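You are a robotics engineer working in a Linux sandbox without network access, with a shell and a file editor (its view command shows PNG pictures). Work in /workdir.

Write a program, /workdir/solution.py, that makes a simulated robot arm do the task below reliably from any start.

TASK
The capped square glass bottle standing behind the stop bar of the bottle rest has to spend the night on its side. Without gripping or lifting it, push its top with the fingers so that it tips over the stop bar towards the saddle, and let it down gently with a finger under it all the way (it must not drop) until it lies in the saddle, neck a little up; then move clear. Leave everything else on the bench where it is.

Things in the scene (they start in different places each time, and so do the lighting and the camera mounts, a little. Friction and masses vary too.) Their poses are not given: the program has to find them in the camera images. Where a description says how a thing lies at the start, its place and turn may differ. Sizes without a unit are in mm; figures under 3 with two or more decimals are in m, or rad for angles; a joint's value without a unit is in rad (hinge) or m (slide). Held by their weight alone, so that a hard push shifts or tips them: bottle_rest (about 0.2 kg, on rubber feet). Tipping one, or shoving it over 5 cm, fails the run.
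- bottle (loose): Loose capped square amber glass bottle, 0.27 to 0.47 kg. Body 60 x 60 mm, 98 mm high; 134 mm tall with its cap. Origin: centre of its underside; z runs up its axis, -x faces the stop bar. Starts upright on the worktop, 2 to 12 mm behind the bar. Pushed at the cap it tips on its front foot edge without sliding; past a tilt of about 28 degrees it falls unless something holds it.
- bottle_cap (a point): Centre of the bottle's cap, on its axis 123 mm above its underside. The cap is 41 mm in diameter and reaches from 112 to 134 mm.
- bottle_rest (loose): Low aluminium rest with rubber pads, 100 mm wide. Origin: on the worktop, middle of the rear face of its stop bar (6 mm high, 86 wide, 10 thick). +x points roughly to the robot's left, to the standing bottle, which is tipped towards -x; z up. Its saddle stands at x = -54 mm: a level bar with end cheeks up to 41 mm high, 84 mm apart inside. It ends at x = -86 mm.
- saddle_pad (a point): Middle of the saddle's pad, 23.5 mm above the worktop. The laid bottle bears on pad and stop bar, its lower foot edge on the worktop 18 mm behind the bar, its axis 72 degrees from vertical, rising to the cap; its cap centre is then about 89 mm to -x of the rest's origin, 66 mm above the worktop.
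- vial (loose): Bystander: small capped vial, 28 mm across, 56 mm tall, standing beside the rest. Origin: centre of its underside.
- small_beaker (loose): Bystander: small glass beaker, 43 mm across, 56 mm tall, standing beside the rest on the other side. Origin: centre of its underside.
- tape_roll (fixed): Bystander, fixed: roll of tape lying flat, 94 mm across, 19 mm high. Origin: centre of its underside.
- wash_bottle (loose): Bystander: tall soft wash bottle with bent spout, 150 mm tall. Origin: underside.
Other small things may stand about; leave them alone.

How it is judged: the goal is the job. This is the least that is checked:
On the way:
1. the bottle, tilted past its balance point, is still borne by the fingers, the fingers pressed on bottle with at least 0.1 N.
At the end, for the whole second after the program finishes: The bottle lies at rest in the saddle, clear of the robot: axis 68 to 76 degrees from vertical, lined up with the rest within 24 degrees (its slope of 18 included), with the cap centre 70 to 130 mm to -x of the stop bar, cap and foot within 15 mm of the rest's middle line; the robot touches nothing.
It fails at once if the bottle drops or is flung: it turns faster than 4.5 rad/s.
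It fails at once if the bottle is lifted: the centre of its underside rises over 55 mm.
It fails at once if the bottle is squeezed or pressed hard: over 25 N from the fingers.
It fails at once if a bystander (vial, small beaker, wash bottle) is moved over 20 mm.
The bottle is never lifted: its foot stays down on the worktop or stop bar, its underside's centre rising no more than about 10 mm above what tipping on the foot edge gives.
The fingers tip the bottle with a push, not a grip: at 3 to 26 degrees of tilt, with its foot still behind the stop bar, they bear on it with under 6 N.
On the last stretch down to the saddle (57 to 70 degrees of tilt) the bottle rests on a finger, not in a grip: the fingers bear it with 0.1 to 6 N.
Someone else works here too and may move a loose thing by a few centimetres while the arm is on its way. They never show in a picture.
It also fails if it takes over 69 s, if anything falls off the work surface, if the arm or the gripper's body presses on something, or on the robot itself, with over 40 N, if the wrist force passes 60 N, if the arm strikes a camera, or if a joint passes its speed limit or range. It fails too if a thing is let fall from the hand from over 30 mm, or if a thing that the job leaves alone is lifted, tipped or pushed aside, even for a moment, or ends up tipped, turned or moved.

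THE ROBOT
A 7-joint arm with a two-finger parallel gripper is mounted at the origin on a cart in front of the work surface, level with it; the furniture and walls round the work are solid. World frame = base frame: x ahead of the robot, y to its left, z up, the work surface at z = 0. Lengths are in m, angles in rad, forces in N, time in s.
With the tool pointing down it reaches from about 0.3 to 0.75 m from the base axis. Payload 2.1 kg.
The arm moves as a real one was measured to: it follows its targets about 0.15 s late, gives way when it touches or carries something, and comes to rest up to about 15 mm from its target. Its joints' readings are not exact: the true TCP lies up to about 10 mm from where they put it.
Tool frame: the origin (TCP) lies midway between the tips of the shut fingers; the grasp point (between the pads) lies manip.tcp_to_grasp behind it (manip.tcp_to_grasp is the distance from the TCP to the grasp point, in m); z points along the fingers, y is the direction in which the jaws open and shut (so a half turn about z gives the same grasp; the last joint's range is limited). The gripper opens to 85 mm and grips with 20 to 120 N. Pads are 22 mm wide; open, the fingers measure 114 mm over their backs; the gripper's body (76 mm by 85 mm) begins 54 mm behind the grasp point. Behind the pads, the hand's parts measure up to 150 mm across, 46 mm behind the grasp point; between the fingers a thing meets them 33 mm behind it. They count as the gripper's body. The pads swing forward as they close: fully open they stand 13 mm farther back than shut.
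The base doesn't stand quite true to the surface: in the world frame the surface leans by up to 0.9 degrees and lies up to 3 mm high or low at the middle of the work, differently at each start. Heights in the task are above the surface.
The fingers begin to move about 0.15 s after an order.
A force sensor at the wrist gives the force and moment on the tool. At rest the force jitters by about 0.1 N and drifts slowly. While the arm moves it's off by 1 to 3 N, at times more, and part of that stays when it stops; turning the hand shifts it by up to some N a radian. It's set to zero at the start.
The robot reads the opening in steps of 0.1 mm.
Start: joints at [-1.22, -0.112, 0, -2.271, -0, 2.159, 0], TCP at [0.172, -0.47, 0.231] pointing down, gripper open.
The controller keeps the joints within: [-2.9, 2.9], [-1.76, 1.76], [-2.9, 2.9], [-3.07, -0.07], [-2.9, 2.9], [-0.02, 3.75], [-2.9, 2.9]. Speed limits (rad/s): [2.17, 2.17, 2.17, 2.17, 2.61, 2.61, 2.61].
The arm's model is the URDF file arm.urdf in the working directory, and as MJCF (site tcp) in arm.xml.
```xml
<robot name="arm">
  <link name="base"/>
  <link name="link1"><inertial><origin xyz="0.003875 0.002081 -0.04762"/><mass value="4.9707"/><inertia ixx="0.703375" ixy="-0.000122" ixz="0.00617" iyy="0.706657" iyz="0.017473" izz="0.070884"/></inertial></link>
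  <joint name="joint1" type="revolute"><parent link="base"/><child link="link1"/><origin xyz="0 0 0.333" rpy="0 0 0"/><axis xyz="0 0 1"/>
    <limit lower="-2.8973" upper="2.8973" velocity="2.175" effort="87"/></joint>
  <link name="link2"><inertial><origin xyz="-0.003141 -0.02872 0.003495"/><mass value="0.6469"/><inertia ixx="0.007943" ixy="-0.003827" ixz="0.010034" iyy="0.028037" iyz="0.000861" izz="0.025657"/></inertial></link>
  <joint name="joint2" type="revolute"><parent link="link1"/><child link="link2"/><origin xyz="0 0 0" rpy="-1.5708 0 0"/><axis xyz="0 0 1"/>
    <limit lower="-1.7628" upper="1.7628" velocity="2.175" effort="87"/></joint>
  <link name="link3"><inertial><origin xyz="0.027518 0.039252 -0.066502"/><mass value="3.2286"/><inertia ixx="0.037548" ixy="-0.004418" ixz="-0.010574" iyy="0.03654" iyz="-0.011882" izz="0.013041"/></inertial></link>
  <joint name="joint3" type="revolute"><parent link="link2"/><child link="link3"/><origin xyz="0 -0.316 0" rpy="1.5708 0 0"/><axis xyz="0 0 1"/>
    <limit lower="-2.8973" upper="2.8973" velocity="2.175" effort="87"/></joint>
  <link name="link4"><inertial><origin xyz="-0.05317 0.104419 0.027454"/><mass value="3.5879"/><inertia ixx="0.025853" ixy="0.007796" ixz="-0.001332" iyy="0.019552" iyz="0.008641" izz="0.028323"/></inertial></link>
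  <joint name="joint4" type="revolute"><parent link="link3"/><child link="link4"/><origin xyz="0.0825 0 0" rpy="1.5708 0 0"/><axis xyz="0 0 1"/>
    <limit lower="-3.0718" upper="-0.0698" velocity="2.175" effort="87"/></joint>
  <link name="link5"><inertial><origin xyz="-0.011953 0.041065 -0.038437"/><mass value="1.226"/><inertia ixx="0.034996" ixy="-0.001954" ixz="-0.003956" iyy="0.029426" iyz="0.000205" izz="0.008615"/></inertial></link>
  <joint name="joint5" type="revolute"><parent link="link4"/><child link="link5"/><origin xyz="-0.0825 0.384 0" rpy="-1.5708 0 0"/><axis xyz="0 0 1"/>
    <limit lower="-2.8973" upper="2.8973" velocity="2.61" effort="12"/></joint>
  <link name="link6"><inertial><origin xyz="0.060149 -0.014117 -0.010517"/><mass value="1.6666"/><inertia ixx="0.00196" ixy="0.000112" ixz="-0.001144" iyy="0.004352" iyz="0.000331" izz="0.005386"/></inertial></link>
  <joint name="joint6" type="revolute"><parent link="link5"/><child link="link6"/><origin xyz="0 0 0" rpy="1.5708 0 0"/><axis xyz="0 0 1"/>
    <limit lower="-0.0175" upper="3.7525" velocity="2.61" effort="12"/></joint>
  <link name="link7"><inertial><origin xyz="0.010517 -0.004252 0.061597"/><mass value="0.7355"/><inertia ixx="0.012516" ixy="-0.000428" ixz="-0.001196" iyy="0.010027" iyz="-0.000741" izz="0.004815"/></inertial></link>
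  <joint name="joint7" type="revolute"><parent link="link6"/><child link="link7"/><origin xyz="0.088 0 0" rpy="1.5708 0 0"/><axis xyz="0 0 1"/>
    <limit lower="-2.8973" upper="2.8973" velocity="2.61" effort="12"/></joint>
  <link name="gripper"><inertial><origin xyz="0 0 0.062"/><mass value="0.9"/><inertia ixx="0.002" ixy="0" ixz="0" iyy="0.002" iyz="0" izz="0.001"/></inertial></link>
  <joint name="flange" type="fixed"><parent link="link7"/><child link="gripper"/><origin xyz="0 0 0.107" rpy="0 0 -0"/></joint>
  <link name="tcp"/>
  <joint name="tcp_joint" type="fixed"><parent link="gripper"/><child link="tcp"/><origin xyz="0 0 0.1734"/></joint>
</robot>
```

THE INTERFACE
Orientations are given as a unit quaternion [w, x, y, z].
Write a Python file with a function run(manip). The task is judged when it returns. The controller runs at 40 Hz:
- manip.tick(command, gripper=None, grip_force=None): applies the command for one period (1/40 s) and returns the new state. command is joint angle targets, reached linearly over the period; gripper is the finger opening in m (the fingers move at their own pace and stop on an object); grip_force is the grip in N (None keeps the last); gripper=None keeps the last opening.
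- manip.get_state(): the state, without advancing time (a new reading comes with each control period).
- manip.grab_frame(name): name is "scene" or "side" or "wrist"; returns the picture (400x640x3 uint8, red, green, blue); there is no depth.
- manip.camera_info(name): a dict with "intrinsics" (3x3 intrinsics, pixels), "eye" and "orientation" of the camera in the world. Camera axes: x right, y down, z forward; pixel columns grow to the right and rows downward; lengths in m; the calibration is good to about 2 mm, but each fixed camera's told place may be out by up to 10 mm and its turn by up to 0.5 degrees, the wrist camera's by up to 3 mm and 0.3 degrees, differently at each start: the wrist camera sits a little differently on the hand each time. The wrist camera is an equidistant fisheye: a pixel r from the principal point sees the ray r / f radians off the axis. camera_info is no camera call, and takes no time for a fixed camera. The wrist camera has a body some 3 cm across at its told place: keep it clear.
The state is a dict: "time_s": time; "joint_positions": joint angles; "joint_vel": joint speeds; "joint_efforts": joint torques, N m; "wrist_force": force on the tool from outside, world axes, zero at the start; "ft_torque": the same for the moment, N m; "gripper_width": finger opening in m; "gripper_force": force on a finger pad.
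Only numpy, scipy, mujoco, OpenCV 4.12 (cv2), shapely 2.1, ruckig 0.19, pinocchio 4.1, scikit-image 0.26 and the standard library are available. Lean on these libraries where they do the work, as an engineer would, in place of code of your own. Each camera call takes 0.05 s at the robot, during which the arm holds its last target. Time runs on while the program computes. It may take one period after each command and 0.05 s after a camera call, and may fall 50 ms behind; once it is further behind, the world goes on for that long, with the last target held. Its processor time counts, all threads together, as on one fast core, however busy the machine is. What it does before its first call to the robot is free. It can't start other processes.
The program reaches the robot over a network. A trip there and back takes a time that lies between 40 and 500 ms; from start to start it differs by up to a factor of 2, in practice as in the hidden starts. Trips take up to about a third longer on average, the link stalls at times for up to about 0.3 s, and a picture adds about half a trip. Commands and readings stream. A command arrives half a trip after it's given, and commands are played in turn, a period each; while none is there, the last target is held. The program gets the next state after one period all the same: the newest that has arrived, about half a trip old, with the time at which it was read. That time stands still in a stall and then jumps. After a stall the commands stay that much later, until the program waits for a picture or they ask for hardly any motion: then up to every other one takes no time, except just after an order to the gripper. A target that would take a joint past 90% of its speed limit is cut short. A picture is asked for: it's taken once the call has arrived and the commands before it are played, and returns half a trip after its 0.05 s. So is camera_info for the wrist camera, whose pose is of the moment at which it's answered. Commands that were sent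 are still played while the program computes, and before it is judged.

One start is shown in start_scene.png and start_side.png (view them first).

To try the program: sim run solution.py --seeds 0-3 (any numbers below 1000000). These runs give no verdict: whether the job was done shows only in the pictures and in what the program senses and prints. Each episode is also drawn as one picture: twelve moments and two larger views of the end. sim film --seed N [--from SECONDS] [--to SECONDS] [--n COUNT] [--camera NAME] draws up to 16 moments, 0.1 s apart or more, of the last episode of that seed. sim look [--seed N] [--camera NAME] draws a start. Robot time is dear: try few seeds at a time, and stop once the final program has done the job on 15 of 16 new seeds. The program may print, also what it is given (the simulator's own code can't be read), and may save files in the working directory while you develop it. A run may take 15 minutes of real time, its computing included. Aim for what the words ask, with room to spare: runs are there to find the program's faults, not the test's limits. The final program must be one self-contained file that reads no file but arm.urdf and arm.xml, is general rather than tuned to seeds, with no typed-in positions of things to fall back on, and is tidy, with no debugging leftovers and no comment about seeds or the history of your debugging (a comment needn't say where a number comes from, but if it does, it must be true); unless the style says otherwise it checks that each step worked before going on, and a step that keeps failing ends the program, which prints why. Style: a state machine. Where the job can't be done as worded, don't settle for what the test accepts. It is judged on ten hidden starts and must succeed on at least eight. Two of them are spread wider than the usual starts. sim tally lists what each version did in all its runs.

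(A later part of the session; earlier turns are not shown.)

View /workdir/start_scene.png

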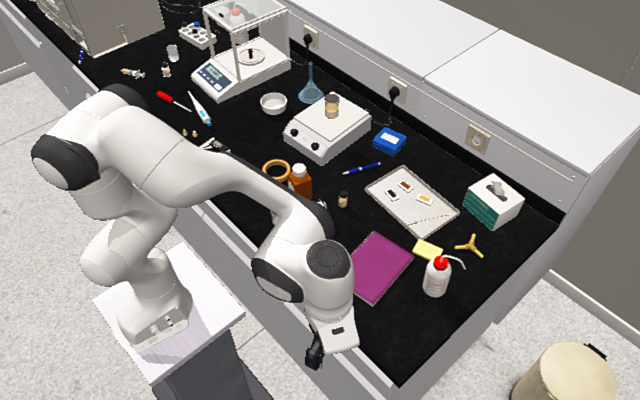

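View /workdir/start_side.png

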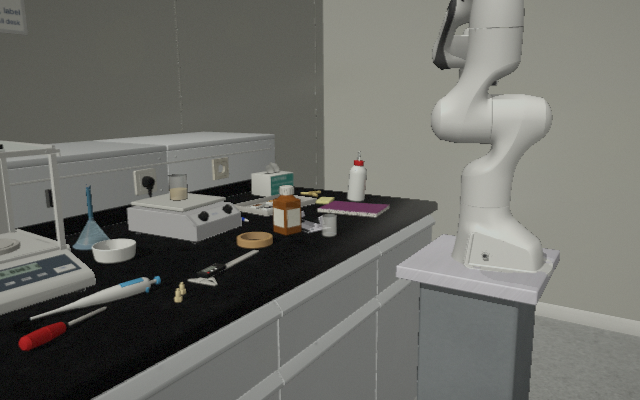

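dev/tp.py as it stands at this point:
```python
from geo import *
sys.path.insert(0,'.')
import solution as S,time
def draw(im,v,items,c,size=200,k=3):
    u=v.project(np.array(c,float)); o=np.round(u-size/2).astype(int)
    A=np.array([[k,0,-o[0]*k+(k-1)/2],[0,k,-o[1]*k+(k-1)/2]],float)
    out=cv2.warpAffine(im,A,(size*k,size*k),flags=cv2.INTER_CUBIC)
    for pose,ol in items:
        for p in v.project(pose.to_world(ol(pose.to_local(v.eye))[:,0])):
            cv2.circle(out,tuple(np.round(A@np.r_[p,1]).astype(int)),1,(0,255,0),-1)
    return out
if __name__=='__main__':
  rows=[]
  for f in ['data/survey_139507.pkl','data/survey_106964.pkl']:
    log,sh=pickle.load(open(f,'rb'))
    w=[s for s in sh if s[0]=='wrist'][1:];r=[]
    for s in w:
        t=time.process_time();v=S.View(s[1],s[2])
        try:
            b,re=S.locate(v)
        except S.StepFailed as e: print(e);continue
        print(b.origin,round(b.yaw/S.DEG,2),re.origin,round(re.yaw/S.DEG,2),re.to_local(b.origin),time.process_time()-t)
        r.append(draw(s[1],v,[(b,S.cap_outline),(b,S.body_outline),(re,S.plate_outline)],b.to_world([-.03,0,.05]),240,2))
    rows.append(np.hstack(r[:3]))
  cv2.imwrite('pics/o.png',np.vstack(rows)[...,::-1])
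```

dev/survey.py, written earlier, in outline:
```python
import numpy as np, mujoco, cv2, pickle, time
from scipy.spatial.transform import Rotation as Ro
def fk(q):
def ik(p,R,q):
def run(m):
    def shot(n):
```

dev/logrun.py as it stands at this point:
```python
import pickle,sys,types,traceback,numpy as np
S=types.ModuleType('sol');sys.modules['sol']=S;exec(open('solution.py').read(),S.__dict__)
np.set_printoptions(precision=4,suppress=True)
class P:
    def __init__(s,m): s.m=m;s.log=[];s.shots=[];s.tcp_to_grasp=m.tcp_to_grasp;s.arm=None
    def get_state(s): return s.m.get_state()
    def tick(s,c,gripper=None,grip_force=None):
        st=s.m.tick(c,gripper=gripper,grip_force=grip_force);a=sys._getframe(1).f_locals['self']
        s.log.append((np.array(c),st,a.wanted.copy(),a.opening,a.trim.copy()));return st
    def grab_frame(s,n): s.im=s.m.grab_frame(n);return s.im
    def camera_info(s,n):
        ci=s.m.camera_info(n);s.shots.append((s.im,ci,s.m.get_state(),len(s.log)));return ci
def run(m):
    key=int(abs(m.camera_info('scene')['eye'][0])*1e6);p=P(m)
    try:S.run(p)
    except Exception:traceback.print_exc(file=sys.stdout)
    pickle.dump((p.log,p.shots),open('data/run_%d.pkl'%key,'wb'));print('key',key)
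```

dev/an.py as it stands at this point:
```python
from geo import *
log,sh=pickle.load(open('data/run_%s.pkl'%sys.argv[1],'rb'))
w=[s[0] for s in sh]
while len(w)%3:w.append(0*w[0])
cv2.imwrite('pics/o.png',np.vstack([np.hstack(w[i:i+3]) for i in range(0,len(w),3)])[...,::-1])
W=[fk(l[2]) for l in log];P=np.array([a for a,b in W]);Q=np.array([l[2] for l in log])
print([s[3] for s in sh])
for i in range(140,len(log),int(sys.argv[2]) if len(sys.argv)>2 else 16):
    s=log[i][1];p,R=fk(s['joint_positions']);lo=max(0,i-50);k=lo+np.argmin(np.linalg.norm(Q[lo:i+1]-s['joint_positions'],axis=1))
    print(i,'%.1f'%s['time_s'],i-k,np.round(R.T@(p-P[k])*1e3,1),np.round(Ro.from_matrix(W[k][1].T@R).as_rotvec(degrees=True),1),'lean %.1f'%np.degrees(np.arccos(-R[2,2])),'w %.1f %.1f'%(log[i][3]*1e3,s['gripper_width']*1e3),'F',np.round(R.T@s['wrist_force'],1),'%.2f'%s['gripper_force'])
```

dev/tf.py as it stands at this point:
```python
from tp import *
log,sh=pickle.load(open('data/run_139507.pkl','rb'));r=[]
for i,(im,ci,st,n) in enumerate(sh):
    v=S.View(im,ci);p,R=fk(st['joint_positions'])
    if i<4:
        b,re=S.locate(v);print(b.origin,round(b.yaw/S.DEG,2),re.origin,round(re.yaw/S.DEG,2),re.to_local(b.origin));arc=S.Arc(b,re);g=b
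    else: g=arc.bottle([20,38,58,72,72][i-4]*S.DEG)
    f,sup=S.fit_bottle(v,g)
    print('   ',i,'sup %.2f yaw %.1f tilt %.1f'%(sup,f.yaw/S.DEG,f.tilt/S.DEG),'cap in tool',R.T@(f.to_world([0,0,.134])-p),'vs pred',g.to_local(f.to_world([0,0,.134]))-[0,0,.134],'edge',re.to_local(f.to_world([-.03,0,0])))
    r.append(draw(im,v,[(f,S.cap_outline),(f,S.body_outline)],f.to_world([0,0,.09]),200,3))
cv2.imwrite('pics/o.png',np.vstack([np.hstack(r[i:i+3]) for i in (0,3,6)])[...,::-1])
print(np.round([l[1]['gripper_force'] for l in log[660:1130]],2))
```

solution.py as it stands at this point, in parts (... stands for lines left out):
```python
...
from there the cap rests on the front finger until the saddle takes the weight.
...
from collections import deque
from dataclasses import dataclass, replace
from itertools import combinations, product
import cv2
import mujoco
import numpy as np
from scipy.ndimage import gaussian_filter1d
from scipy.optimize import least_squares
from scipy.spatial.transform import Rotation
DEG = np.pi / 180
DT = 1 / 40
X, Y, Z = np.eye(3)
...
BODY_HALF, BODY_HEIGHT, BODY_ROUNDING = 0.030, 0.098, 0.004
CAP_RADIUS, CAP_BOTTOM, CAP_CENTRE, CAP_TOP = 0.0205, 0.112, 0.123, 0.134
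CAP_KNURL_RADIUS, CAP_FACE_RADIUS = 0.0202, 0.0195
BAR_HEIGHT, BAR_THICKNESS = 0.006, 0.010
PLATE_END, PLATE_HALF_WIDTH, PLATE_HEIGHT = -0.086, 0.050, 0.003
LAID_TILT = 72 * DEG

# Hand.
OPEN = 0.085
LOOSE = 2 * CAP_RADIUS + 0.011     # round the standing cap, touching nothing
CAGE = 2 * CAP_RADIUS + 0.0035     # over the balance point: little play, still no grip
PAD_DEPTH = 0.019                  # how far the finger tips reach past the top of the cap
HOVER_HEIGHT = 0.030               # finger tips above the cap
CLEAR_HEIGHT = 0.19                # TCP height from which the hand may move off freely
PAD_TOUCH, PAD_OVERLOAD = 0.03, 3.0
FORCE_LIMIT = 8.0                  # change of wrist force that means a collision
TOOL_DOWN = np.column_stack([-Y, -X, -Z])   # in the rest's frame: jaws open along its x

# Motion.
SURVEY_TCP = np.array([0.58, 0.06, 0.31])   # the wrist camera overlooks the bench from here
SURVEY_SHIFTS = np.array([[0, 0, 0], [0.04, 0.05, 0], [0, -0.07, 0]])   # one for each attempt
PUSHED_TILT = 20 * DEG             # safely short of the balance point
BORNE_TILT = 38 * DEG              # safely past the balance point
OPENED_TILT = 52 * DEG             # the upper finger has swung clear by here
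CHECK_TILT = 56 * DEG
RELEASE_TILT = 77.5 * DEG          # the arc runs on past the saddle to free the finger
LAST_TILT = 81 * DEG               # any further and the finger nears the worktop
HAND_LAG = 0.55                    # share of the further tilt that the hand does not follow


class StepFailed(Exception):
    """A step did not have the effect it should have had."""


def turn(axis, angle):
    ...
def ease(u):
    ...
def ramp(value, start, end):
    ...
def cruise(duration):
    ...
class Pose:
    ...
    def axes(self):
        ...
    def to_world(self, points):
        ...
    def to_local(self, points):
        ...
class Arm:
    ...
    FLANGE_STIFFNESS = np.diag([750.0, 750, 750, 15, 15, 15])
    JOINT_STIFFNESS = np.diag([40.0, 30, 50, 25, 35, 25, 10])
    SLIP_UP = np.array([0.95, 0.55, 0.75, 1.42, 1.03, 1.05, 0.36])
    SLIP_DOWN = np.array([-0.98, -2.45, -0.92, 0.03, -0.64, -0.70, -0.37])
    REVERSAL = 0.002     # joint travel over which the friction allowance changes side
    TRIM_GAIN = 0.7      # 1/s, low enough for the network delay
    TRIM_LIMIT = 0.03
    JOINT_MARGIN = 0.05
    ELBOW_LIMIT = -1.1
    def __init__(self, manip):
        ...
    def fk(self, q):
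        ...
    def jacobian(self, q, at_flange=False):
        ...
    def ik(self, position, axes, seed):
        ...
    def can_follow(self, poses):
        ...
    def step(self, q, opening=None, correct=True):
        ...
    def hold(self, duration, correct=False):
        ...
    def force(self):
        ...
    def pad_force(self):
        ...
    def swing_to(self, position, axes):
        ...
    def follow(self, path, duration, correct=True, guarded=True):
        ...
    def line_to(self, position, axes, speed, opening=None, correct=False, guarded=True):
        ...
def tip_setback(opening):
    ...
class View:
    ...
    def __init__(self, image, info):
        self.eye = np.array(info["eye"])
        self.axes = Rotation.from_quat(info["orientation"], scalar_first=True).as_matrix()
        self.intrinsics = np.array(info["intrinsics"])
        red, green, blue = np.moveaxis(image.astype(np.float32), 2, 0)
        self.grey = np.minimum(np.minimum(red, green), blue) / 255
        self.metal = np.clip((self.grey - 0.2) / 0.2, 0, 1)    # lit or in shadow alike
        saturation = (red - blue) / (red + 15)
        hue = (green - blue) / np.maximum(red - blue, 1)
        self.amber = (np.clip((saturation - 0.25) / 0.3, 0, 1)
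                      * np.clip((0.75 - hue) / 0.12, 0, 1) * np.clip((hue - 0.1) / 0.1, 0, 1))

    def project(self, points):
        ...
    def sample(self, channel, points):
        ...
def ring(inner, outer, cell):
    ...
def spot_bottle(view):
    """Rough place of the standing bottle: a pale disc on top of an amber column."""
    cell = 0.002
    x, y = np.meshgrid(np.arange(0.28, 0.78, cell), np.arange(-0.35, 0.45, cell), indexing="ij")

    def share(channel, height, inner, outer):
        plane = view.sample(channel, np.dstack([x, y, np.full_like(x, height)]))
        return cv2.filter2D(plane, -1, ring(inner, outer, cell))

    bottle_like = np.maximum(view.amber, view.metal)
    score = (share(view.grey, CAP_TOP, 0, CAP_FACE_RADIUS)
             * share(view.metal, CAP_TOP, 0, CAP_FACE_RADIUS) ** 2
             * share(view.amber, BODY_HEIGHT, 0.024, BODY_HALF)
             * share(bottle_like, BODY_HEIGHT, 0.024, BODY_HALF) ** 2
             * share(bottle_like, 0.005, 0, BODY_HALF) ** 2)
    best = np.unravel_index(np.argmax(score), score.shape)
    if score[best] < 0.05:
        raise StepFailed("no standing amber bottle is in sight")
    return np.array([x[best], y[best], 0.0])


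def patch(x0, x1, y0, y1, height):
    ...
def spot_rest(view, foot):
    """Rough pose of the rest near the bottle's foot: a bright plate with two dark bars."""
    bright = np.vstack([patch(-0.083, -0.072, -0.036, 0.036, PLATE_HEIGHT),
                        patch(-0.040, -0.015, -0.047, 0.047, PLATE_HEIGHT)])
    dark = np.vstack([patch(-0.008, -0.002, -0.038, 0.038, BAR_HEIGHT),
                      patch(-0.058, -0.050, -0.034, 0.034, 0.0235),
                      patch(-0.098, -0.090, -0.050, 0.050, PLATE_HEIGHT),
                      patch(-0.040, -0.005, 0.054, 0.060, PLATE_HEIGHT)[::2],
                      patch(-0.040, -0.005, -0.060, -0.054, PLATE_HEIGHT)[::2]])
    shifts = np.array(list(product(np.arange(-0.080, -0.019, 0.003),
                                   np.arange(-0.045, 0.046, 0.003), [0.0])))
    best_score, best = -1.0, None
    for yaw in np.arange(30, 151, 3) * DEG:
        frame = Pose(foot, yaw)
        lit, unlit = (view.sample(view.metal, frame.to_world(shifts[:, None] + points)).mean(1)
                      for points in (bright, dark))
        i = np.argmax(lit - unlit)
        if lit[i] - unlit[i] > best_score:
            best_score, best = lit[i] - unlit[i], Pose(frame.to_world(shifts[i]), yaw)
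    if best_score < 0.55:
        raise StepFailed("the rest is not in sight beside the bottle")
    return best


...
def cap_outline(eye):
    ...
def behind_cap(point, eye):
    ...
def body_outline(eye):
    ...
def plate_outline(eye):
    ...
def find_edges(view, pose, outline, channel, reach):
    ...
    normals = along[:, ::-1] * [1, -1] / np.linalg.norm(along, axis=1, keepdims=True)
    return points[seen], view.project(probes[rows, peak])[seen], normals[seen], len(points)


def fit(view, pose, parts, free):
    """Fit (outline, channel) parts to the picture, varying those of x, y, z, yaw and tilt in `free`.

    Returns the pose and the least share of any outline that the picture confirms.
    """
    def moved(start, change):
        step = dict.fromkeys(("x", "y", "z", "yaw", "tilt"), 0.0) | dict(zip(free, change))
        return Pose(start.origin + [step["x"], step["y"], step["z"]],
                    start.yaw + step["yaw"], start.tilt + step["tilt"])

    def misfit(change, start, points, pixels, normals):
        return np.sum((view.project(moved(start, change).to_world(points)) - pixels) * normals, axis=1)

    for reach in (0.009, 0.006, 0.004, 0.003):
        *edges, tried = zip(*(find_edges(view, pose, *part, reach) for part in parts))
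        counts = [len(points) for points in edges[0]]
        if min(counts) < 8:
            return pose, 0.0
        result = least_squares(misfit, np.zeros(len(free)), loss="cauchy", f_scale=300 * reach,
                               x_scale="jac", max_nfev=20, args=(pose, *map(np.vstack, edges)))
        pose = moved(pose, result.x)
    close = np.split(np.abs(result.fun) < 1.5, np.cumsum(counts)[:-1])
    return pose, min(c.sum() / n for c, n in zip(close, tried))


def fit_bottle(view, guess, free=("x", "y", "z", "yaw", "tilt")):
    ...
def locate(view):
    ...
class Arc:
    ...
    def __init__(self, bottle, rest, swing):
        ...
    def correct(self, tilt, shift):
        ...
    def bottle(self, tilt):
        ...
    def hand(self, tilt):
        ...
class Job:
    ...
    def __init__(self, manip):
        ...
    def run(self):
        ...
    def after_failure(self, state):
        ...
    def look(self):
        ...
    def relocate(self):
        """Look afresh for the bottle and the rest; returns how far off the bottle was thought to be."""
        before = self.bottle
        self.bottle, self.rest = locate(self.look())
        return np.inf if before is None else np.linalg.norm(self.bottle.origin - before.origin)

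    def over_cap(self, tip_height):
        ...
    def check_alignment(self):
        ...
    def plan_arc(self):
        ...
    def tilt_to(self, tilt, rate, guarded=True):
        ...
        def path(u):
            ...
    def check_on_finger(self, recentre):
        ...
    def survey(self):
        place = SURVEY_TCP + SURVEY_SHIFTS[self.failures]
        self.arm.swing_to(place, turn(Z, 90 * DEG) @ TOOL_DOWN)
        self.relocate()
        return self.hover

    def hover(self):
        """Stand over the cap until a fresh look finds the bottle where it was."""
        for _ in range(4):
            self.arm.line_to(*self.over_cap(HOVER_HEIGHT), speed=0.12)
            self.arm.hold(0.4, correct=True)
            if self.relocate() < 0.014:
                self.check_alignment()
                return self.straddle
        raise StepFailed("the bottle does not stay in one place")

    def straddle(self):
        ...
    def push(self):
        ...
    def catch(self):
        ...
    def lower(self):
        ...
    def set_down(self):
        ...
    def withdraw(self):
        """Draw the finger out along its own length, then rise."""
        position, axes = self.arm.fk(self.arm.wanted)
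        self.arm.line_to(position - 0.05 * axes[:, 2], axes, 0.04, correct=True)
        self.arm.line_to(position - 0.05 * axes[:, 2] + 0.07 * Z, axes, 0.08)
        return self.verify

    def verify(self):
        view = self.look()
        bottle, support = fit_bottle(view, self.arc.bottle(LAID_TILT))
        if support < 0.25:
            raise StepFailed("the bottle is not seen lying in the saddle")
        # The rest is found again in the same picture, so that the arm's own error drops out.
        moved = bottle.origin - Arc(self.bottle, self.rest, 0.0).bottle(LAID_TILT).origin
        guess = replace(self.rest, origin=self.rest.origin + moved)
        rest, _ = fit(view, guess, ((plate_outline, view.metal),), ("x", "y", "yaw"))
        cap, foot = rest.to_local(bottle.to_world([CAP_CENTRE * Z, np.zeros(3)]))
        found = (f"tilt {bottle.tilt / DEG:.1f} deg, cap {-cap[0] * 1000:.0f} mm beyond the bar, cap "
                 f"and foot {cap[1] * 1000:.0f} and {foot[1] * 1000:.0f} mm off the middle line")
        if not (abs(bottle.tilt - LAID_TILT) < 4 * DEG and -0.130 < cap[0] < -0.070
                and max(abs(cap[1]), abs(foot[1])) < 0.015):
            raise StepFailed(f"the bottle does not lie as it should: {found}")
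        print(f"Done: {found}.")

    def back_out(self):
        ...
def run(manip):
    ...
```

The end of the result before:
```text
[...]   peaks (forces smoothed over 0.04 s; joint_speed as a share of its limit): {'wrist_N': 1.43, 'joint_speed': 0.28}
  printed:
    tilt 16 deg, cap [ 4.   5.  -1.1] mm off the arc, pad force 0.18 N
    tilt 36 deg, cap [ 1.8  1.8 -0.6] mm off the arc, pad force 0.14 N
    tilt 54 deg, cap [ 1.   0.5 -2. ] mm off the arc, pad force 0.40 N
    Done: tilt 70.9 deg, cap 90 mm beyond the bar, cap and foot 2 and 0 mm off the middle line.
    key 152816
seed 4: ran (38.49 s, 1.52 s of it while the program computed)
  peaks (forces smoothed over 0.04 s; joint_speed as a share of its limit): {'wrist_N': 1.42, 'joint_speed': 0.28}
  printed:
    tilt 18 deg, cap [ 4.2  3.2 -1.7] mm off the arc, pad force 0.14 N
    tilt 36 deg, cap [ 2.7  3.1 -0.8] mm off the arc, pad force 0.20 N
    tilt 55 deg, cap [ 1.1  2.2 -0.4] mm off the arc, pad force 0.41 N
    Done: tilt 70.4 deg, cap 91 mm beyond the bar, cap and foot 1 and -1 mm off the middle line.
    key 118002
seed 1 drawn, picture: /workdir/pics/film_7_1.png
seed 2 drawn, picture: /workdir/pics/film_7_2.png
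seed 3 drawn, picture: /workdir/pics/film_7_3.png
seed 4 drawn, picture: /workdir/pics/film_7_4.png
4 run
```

```bash
cd /workdir; cat > dev/tf.py <<'E'
from tp import *
rows=[]
for key in sys.argv[1:]:
    log,sh=pickle.load(open('data/run_%s.pkl'%key,'rb'));r=[];print(key)
    for i,(im,ci,st,n) in enumerate(sh[:3]):
        v=S.View(im,ci);p,R=fk(st['joint_positions'])
        foot=S.spot_bottle(v);re0=S.spot_rest(v,foot)
        b,sup=S.fit_bottle(v,S.Pose(foot,re0.yaw),("x","y","z","yaw"))
        re,s2=S.fit(v,S.replace(re0,origin=np.r_[re0.origin[:2],b.origin[2]]),((S.plate_outline,v.metal),),("x","y","yaw"))
        print(foot,b.origin,round(b.yaw/S.DEG,2),round(re.yaw/S.DEG,2),re.to_local(b.origin),'sup %.2f %.2f'%(sup,s2),'grey',np.percentile(v.grey,[20,40,55]))
        r.append(draw(im,v,[(b,S.cap_outline),(b,S.body_outline),(re,S.plate_outline)],b.to_world([-.02,0,.07]),250,2))
    rows.append(np.hstack(r))
cv2.imwrite('pics/o.png',np.vstack(rows[:4])[...,::-1])
E
python dev/tf.py 106964 148939 152816 118002
```

View /workdir/pics/o.png

```text
106964
[0.588 0.126 0.   ] [0.5866 0.1253 0.0041] 94.35 93.92 [ 0.0362 -0.0024  0.    ] sup 0.98 0.99 grey [0.1137 0.1373 0.1647]
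[0.586 0.13  0.   ] [0.588  0.131  0.0004] 94.97 94.38 [ 0.036  -0.0027  0.    ] sup 0.68 0.79 grey [0.1176 0.1373 0.1529]
[0.586 0.132 0.   ] [0.5875 0.1321 0.0002] 94.65 94.08 [ 0.0361 -0.0025  0.    ] sup 0.28 0.72 grey [0.1137 0.1333 0.1451]
148939
[0.486 0.132 0.   ] [0.4857 0.1316 0.0053] 73.13 75.56 [0.038  0.0034 0.    ] sup 0.90 1.00 grey [0.0902 0.1059 0.1216]
[0.486 0.138 0.   ] [0.4866 0.1372 0.0013] 73.25 76.08 [0.0379 0.0025 0.    ] sup 0.78 0.88 grey [0.1059 0.1216 0.1333]
[0.486 0.138 0.   ] [0.4863 0.1383 0.0014] 73.17 76.2 [0.0376 0.0022 0.    ] sup 0.72 0.87 grey [0.1059 0.1216 0.1333]
152816
[ 0.472 -0.084  0.   ] [ 0.4737 -0.0817  0.0134] 92.53 95.2 [0.0311 0.0012 0.    ] sup 0.42 0.71 grey [0.102  0.1176 0.1333]
[ 0.464 -0.078  0.   ] [ 0.4669 -0.0769 -0.0012] 94.49 95.74 [0.035  0.0012 0.    ] sup 0.80 0.88 grey [0.1294 0.1451 0.1608]
[ 0.466 -0.076  0.   ] [ 0.4673 -0.0763 -0.0016] 94.6 96.0 [0.0348 0.0006 0.    ] sup 0.77 0.71 grey [0.1255 0.1451 0.1608]
118002
[0.592 0.062 0.   ] [0.5916 0.0623 0.0021] 73.98 75.73 [ 0.0399 -0.0004  0.    ] sup 0.87 1.00 grey [0.1216 0.1451 0.1608]
[0.59  0.066 0.   ] [0.591  0.0665 0.0002] 74.67 75.79 [ 0.0397 -0.0004  0.    ] sup 0.80 0.66 grey [0.1216 0.1412 0.1569]
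[0.59  0.068 0.   ] [0.5907 0.0676 0.    ] 74.46 75.85 [ 0.0398 -0.0006  0.    ] sup 0.75 0.63 grey [0.1098 0.1294 0.1451]
```

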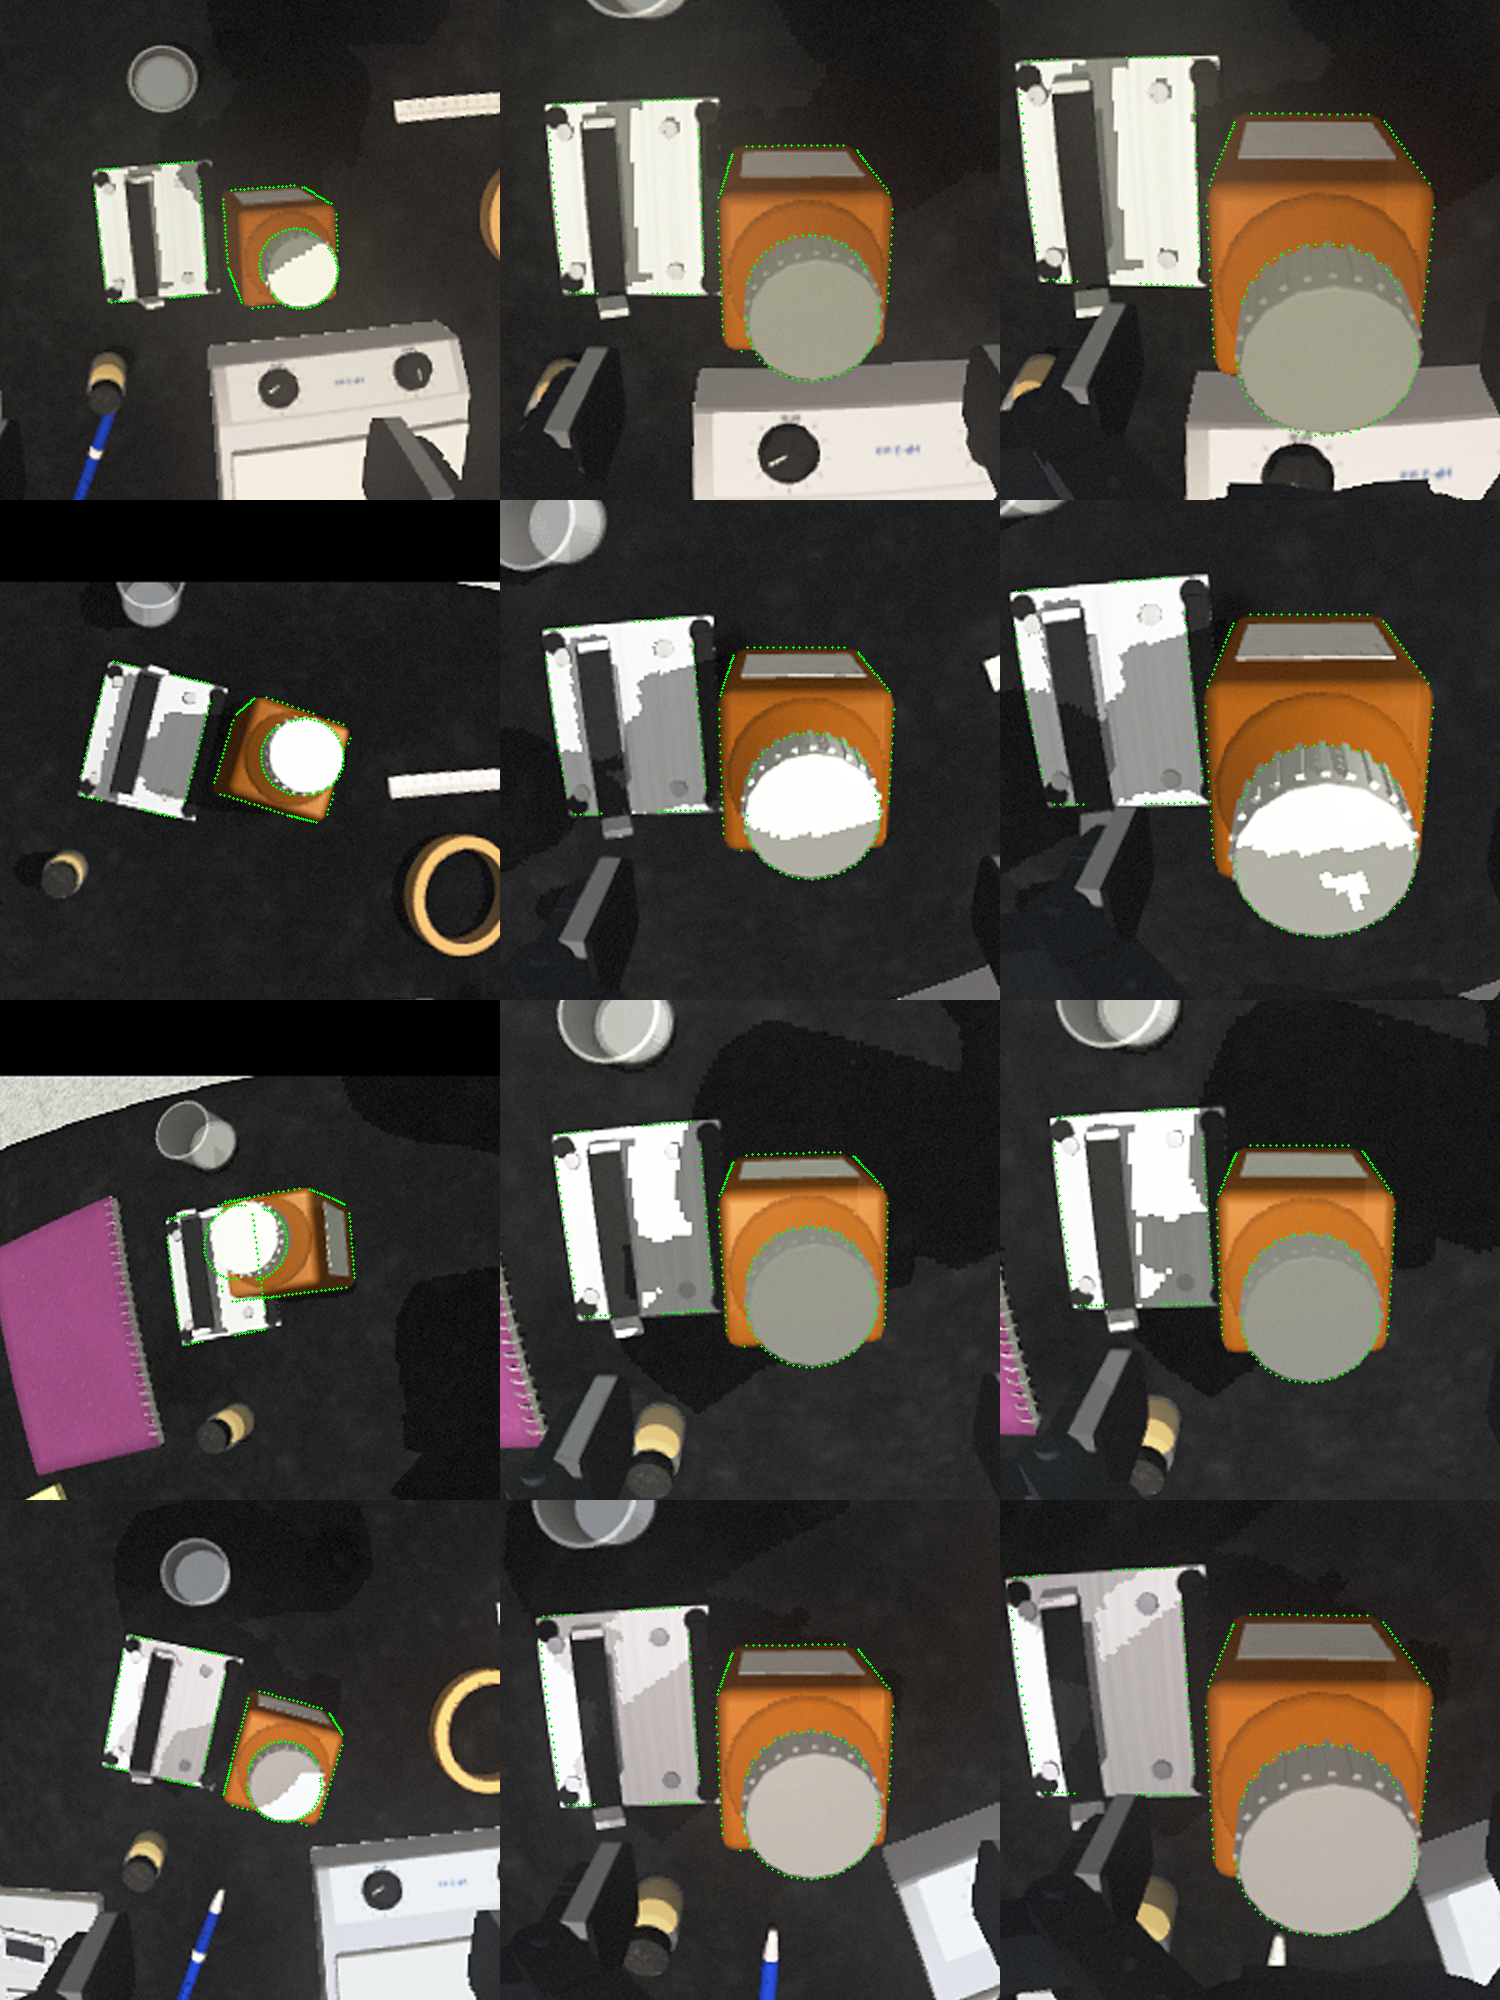

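```bash
cd /workdir; cat > dev/wb.py <<'E'
from tp import *
import glob
from survey import D
for f in sorted(glob.glob('data/run_*.pkl')):
    log,sh=pickle.load(open(f,'rb'));im,ci=sh[0][:2];v=S.View(im,ci)
    x,y=np.meshgrid(np.arange(.3,.9,.003),np.arange(-.8,-.2,.003),indexing='ij')
    o=v.sample(im,np.dstack([x,y,0*x+.125])).astype(float)
    red=((o[...,0]>130)&(o[...,1]<60)&(o[...,2]<70))
    w=np.array([x[red].mean(),y[red].mean()]) if red.any() else np.zeros(2)
    Q=np.array([l[1]['joint_positions'] for l in log]);z=[fk(q)[0][2] for q in Q];p,R=fk(Q[np.argmin(z)])
    print(f,'wash',w,red.sum(),'tcp',p,'j7',D.body('link7').xpos,'j6',D.body('link6').xpos)
E
python dev/wb.py; sim film --seed 3 --from 26 --to 40 --n 6 --camera side; for s in 5 6 7 8 9 10 11 12 13 14 15 16; do sim look --seed $s --camera side; done
```

View /workdir/pics/film_7_3.png

```text
data/run_106964.pkl wash [0. 0.] 0 tcp [0.5883 0.1309 0.1037] j7 [0.5882 0.1309 0.3841] j6 [0.5097 0.0911 0.3841]
data/run_118002.pkl wash [0. 0.] 0 tcp [ 0.5598 -0.028   0.0575] j7 [ 0.5001 -0.252   0.2154] j6 [ 0.4349 -0.2073  0.2541]
data/run_139507.pkl wash [ 0.6407 -0.5346] 95 tcp [0.5108 0.0551 0.0647] j7 [ 0.4489 -0.1685  0.2222] j6 [ 0.3987 -0.1181  0.274 ]
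data/run_148939.pkl wash [ 0.5841 -0.4931] 185 tcp [0.4539 0.0432 0.061 ] j7 [ 0.3923 -0.1805  0.2185] j6 [ 0.3633 -0.1274  0.2824]
data/run_152816.pkl wash [ 0.6334 -0.5414] 21 tcp [ 0.4703 -0.1718  0.0559] j7 [ 0.4915 -0.4025  0.2139] j6 [ 0.4356 -0.3676  0.2723]
picture: /workdir/pics/part_0_3.png
picture: /workdir/pics/look_6.png
picture: /workdir/pics/look_7.png
picture: /workdir/pics/look_8.png
picture: /workdir/pics/look_9.png
picture: /workdir/pics/look_10.png
picture: /workdir/pics/look_11.png
picture: /workdir/pics/look_12.png
picture: /workdir/pics/look_13.png
picture: /workdir/pics/look_14.png
picture: /workdir/pics/look_15.png
picture: /workdir/pics/look_16.png
picture: /workdir/pics/look_17.png
```

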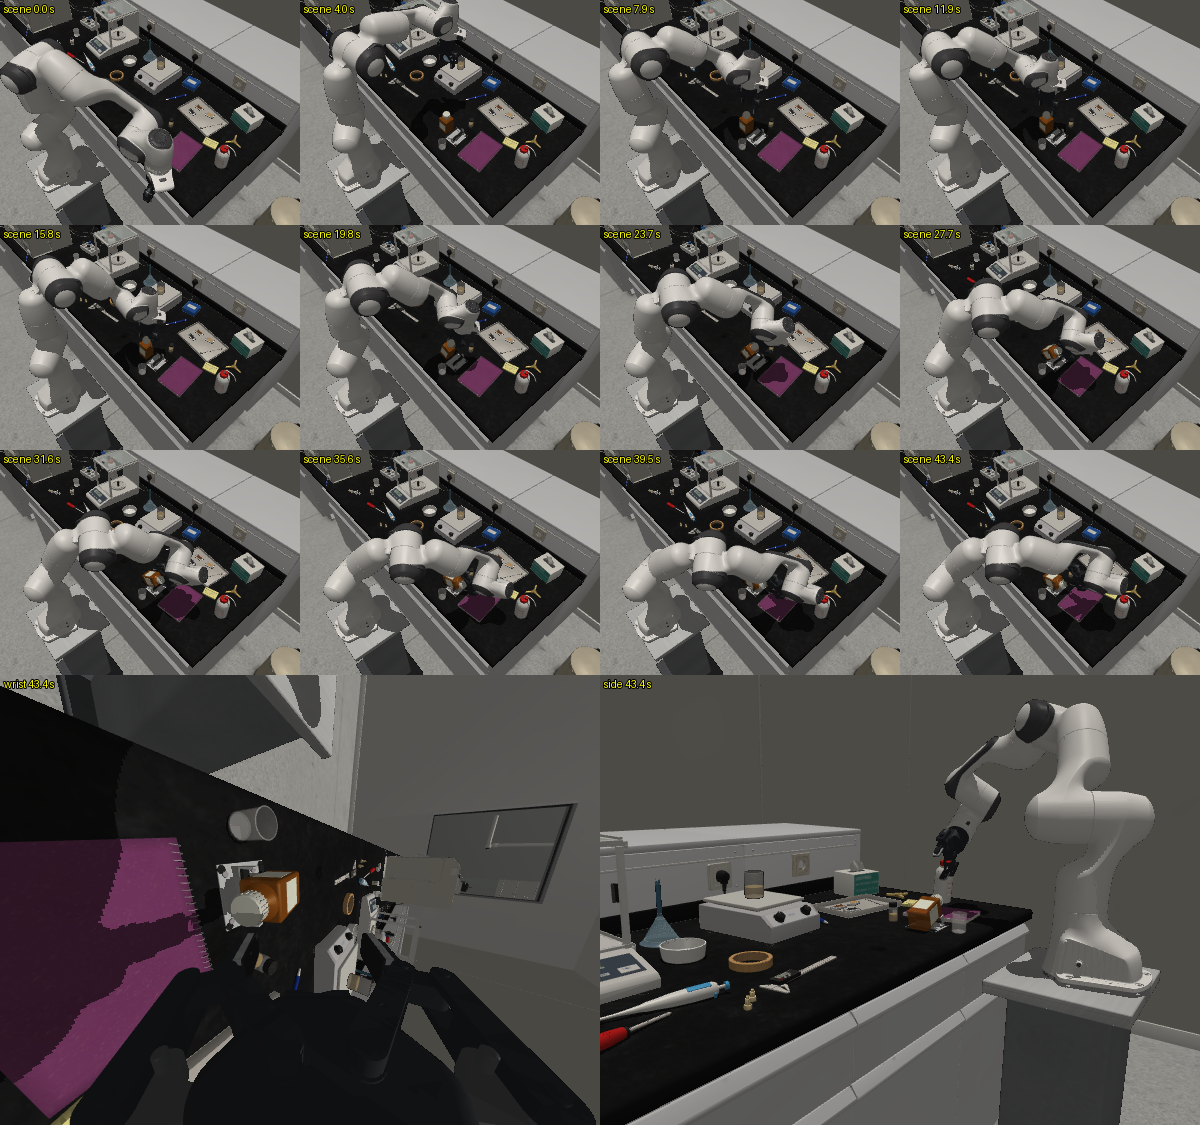

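```bash
cd /workdir; python -c "
import cv2,numpy as np
im=[cv2.resize(cv2.imread('pics/look_%d.png'%i)[130:280,170:450],None,fx=2,fy=2) for i in range(6,18)]
cv2.imwrite('pics/o.png',np.vstack([np.hstack(im[i:i+3]) for i in range(0,12,3)]))"
```

View /workdir/pics/o.png

View /workdir/pics/part_0_3.png

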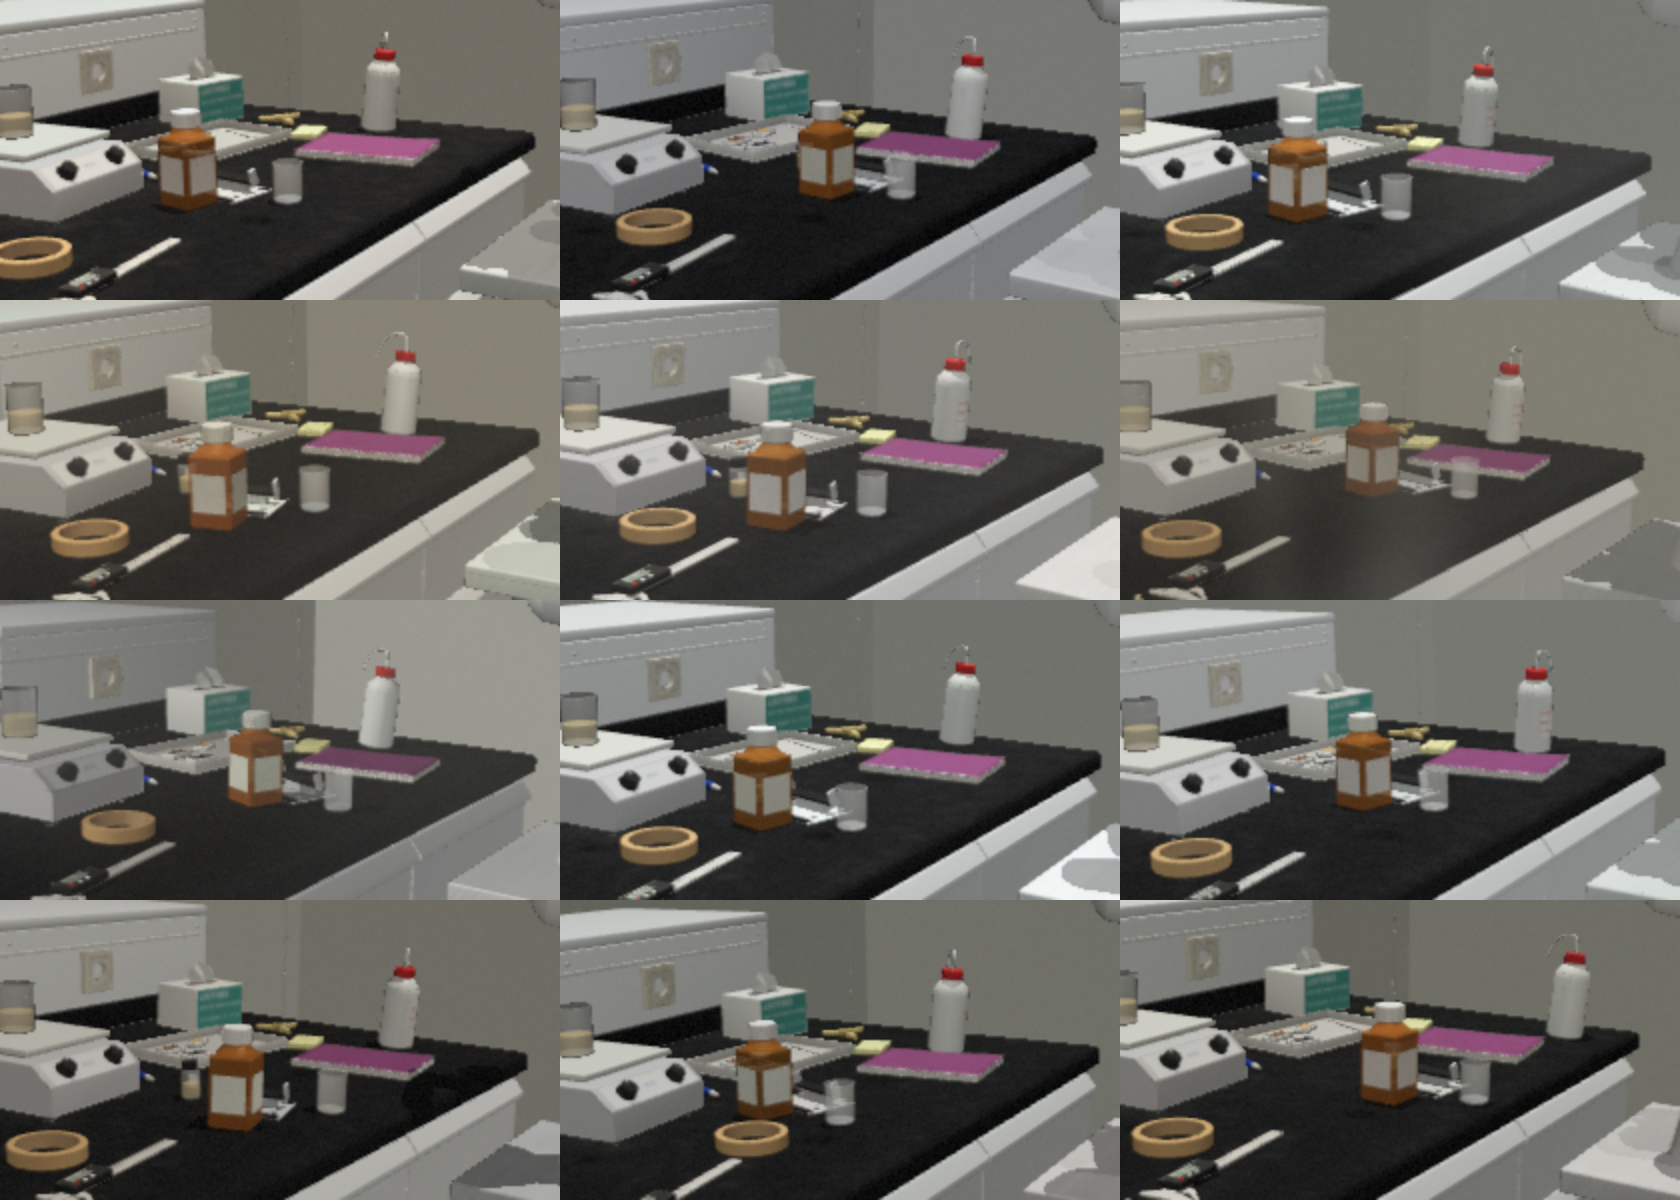

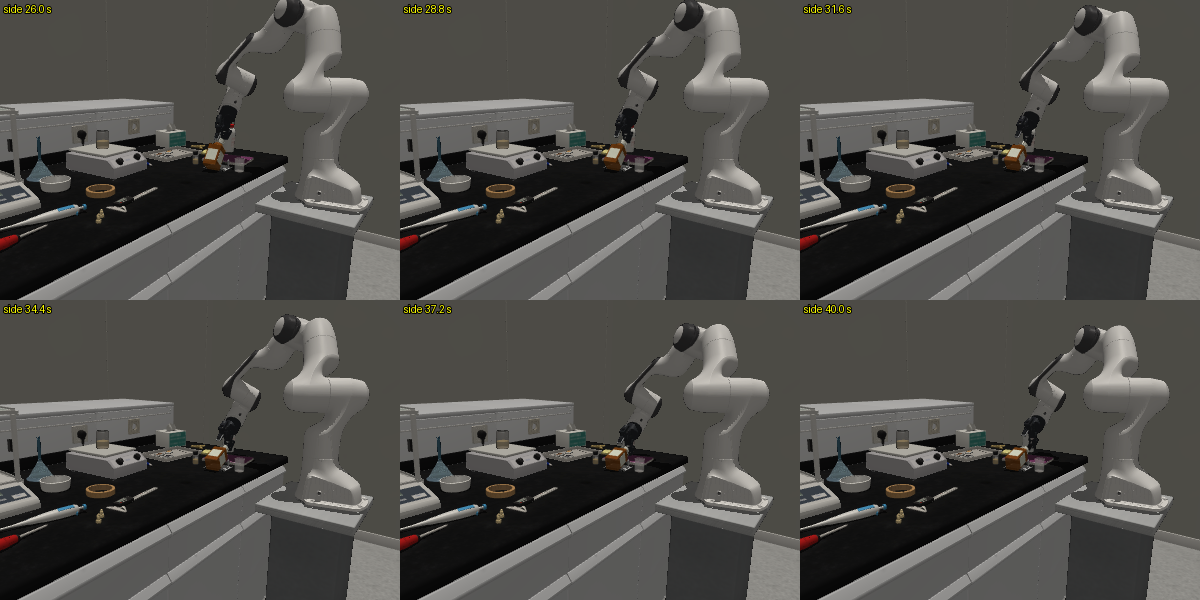

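```bash
cd /workdir; python - <<'E'
s=open('solution.py').read()
def rep(a,b):
    global s
    assert a in s,a
    s=s.replace(a,b)
rep('''    close = np.split(np.abs(result.fun) < 1.5, np.cumsum(counts)[:-1])
    return pose, min(c.sum() / n for c, n in zip(close, tried))
''','''    return pose, np.sum(np.abs(result.fun) < 2.0) / sum(tried)
''')
rep('''        counts = [len(points) for points in edges[0]]
        if min(counts) < 8:
''','''        if min(len(points) for points in edges[0]) < 8:
''')
rep("the least share of any outline that","the share of the outlines that")
rep('''    if best_score < 0.55:
        raise StepFailed("the rest is not in sight beside the bottle")
''','')
rep('''"""Rough pose of the rest near''','''"""Likeliest pose of the rest near''')
rep('''        self.metal = np.clip((self.grey - 0.2) / 0.2, 0, 1)    # lit or in shadow alike
''','''        worktop = np.percentile(self.grey, 40)
        self.pale = np.clip((self.grey - worktop - 0.07) / 0.2, 0, 1)    # lit or in shadow alike
''')
s=s.replace("view.metal","view.pale")
rep("SURVEY_TCP = np.array([0.58, 0.06, 0.31])","SURVEY_TCP = np.array([0.56, 0.00, 0.33])")
rep("[[0, 0, 0], [0.04, 0.05, 0], [0, -0.07, 0]]","[[0, 0, 0], [0.06, 0.06, -0.03], [-0.05, -0.08, 0]]")
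rep("RELEASE_TILT = 77.5 * DEG ","RELEASE_TILT = 76 * DEG   ")
rep("LAST_TILT = 81","LAST_TILT = 80")
rep("HAND_LAG = 0.55","HAND_LAG = 0.65")
rep("position - 0.05 * axes[:, 2], axes, 0.04","position - 0.04 * axes[:, 2], axes, 0.03")
rep("position - 0.05 * axes[:, 2] + 0.07","position - 0.04 * axes[:, 2] + 0.07")
rep('''        self.relocate()
        return self.hover
''','''        view = self.look()
        foot = spot_bottle(view)
        self.bottle = Pose(foot, spot_rest(view, foot).yaw)
        return self.hover
''')
rep('''        before = self.bottle
        self.bottle, self.rest = locate(self.look())
        return np.inf if before is None else np.linalg.norm(self.bottle.origin - before.origin)
''','''        before = self.bottle
        self.bottle, self.rest = locate(self.look())
        return np.linalg.norm((self.bottle.origin - before.origin)[:2])
''')
rep("HOVER_HEIGHT = 0.030","HOVER_HEIGHT = 0.035")
open('solution.py','w').write(s)
E
sed -i 's/v.metal/v.pale/' dev/tf.py
cat > dev/sup.py <<'E'
from tp import *
import glob
f0=S.fit
def f(*a):
    r=f0(*a);print('%.2f'%r[1],end=' ');return r
S.fit=f
for fn in (['data/run_%s.pkl'%k for k in sys.argv[1:]] or sorted(glob.glob('data/run_*.pkl'))):
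    log,sh=pickle.load(open(fn,'rb'));print(fn)
    for im,ci,st,n in sh[1:3]:
        try:b,re=S.locate(S.View(im,ci));print(b.origin,'%.1f %.1f'%(b.yaw/S.DEG,re.yaw/S.DEG),re.to_local(b.origin))
        except S.StepFailed as e:print(e)
E
python dev/sup.py; sim run dev/logrun.py --seeds 1,10,11,16
```

```text
data/run_106964.pkl
0.89 0.96 [0.588  0.131  0.0002] 95.0 94.4 [ 0.0361 -0.0027  0.    ]
0.74 0.96 [0.5875 0.1321 0.0003] 94.7 94.1 [ 0.0361 -0.0025  0.    ]
data/run_118002.pkl
0.96 0.91 [0.591  0.0665 0.0002] 74.6 75.8 [ 0.0398 -0.0005  0.    ]
0.92 0.81 [0.5907 0.0676 0.    ] 74.5 75.9 [ 0.0398 -0.0007  0.    ]
data/run_139507.pkl
0.94 0.97 [0.5373 0.1523 0.0057] 74.6 73.0 [0.0406 0.0046 0.    ]
0.90 0.96 [0.5372 0.1537 0.0055] 74.5 73.2 [0.0407 0.004  0.    ]
data/run_148939.pkl
0.97 0.96 [0.4866 0.1372 0.0014] 73.3 76.1 [0.0379 0.0025 0.    ]
0.90 0.94 [0.4863 0.1383 0.0014] 73.2 76.2 [0.0376 0.0022 0.    ]
data/run_152816.pkl
0.95 0.96 [ 0.467  -0.0769 -0.0014] 94.6 95.7 [0.0351 0.0012 0.    ]
0.95 0.93 [ 0.4674 -0.0763 -0.0017] 94.7 96.0 [0.0349 0.0006 0.    ]
seed 1: ran (39.73 s, 1.52 s of it while the program computed)
  peaks (forces smoothed over 0.04 s; joint_speed as a share of its limit): {'wrist_N': 1.76, 'joint_speed': 0.26}
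  printed:
    tilt 18 deg, cap [ 2.9  2.1 -2.4] mm off the arc, pad force 0.14 N
    tilt 36 deg, cap [ 0.8  1.9 -2.1] mm off the arc, pad force 0.17 N
    tilt 55 deg, cap [-1.8  1.2 -2.4] mm off the arc, pad force 0.38 N
    Done: tilt 70.7 deg, cap 90 mm beyond the bar, cap and foot -4 and -3 mm off the middle line.
    key 106964
seed 10: ran (39.03 s, 1.49 s of it while the program computed)
  peaks (forces smoothed over 0.04 s; joint_speed as a share of its limit): {'wrist_N': 5.93, 'joint_speed': 0.3}
  printed:
    tilt 18 deg, cap [ 2.6  1.8 -2.4] mm off the arc, pad force 0.14 N
    tilt 36 deg, cap [ 0.2  1.5 -1.5] mm off the arc, pad force 0.21 N
    tilt 55 deg, cap [-0.8  1.1 -1.1] mm off the arc, pad force 0.39 N
    Done: tilt 70.7 deg, cap 91 mm beyond the bar, cap and foot -8 and -5 mm off the middle line.
    key 140797
seed 11: ran (38.71 s, 1.45 s of it while the program computed)
  peaks (forces smoothed over 0.04 s; joint_speed as a share of its limit): {'wrist_N': 1.42, 'joint_speed': 0.26}
  printed:
    tilt 17 deg, cap [ 5.1  4.1 -0.6] mm off the arc, pad force 0.10 N
    tilt 36 deg, cap [ 2.8  1.5 -0.1] mm off the arc, pad force 0.09 N
    tilt 55 deg, cap [ 1.2 -0.4 -2.3] mm off the arc, pad force 0.28 N
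    Done: tilt 71.2 deg, cap 89 mm beyond the bar, cap and foot 5 and 5 mm off the middle line.
    key 160339
seed 16: ran (39.0 s, 1.51 s of it while the program computed)
  peaks (forces smoothed over 0.04 s; joint_speed as a share of its limit): {'wrist_N': 3.09, 'joint_speed': 0.28}
  printed:
    tilt 17 deg, cap [ 3.5  2.2 -0.9] mm off the arc, pad force 0.12 N
    tilt 35 deg, cap [ 1.8  1.9 -0.1] mm off the arc, pad force 0.14 N
    tilt 54 deg, cap [0.8 1.  0.9] mm off the arc, pad force 0.33 N
    Done: tilt 70.8 deg, cap 92 mm beyond the bar, cap and foot -10 and -6 mm off the middle line.
    key 139265
seed 1 drawn, picture: /workdir/pics/film_11_1.png
seed 10 drawn, picture: /workdir/pics/film_11_10.png
seed 11 drawn, picture: /workdir/pics/film_11_11.png
seed 16 drawn, picture: /workdir/pics/film_11_16.png
4 run
```

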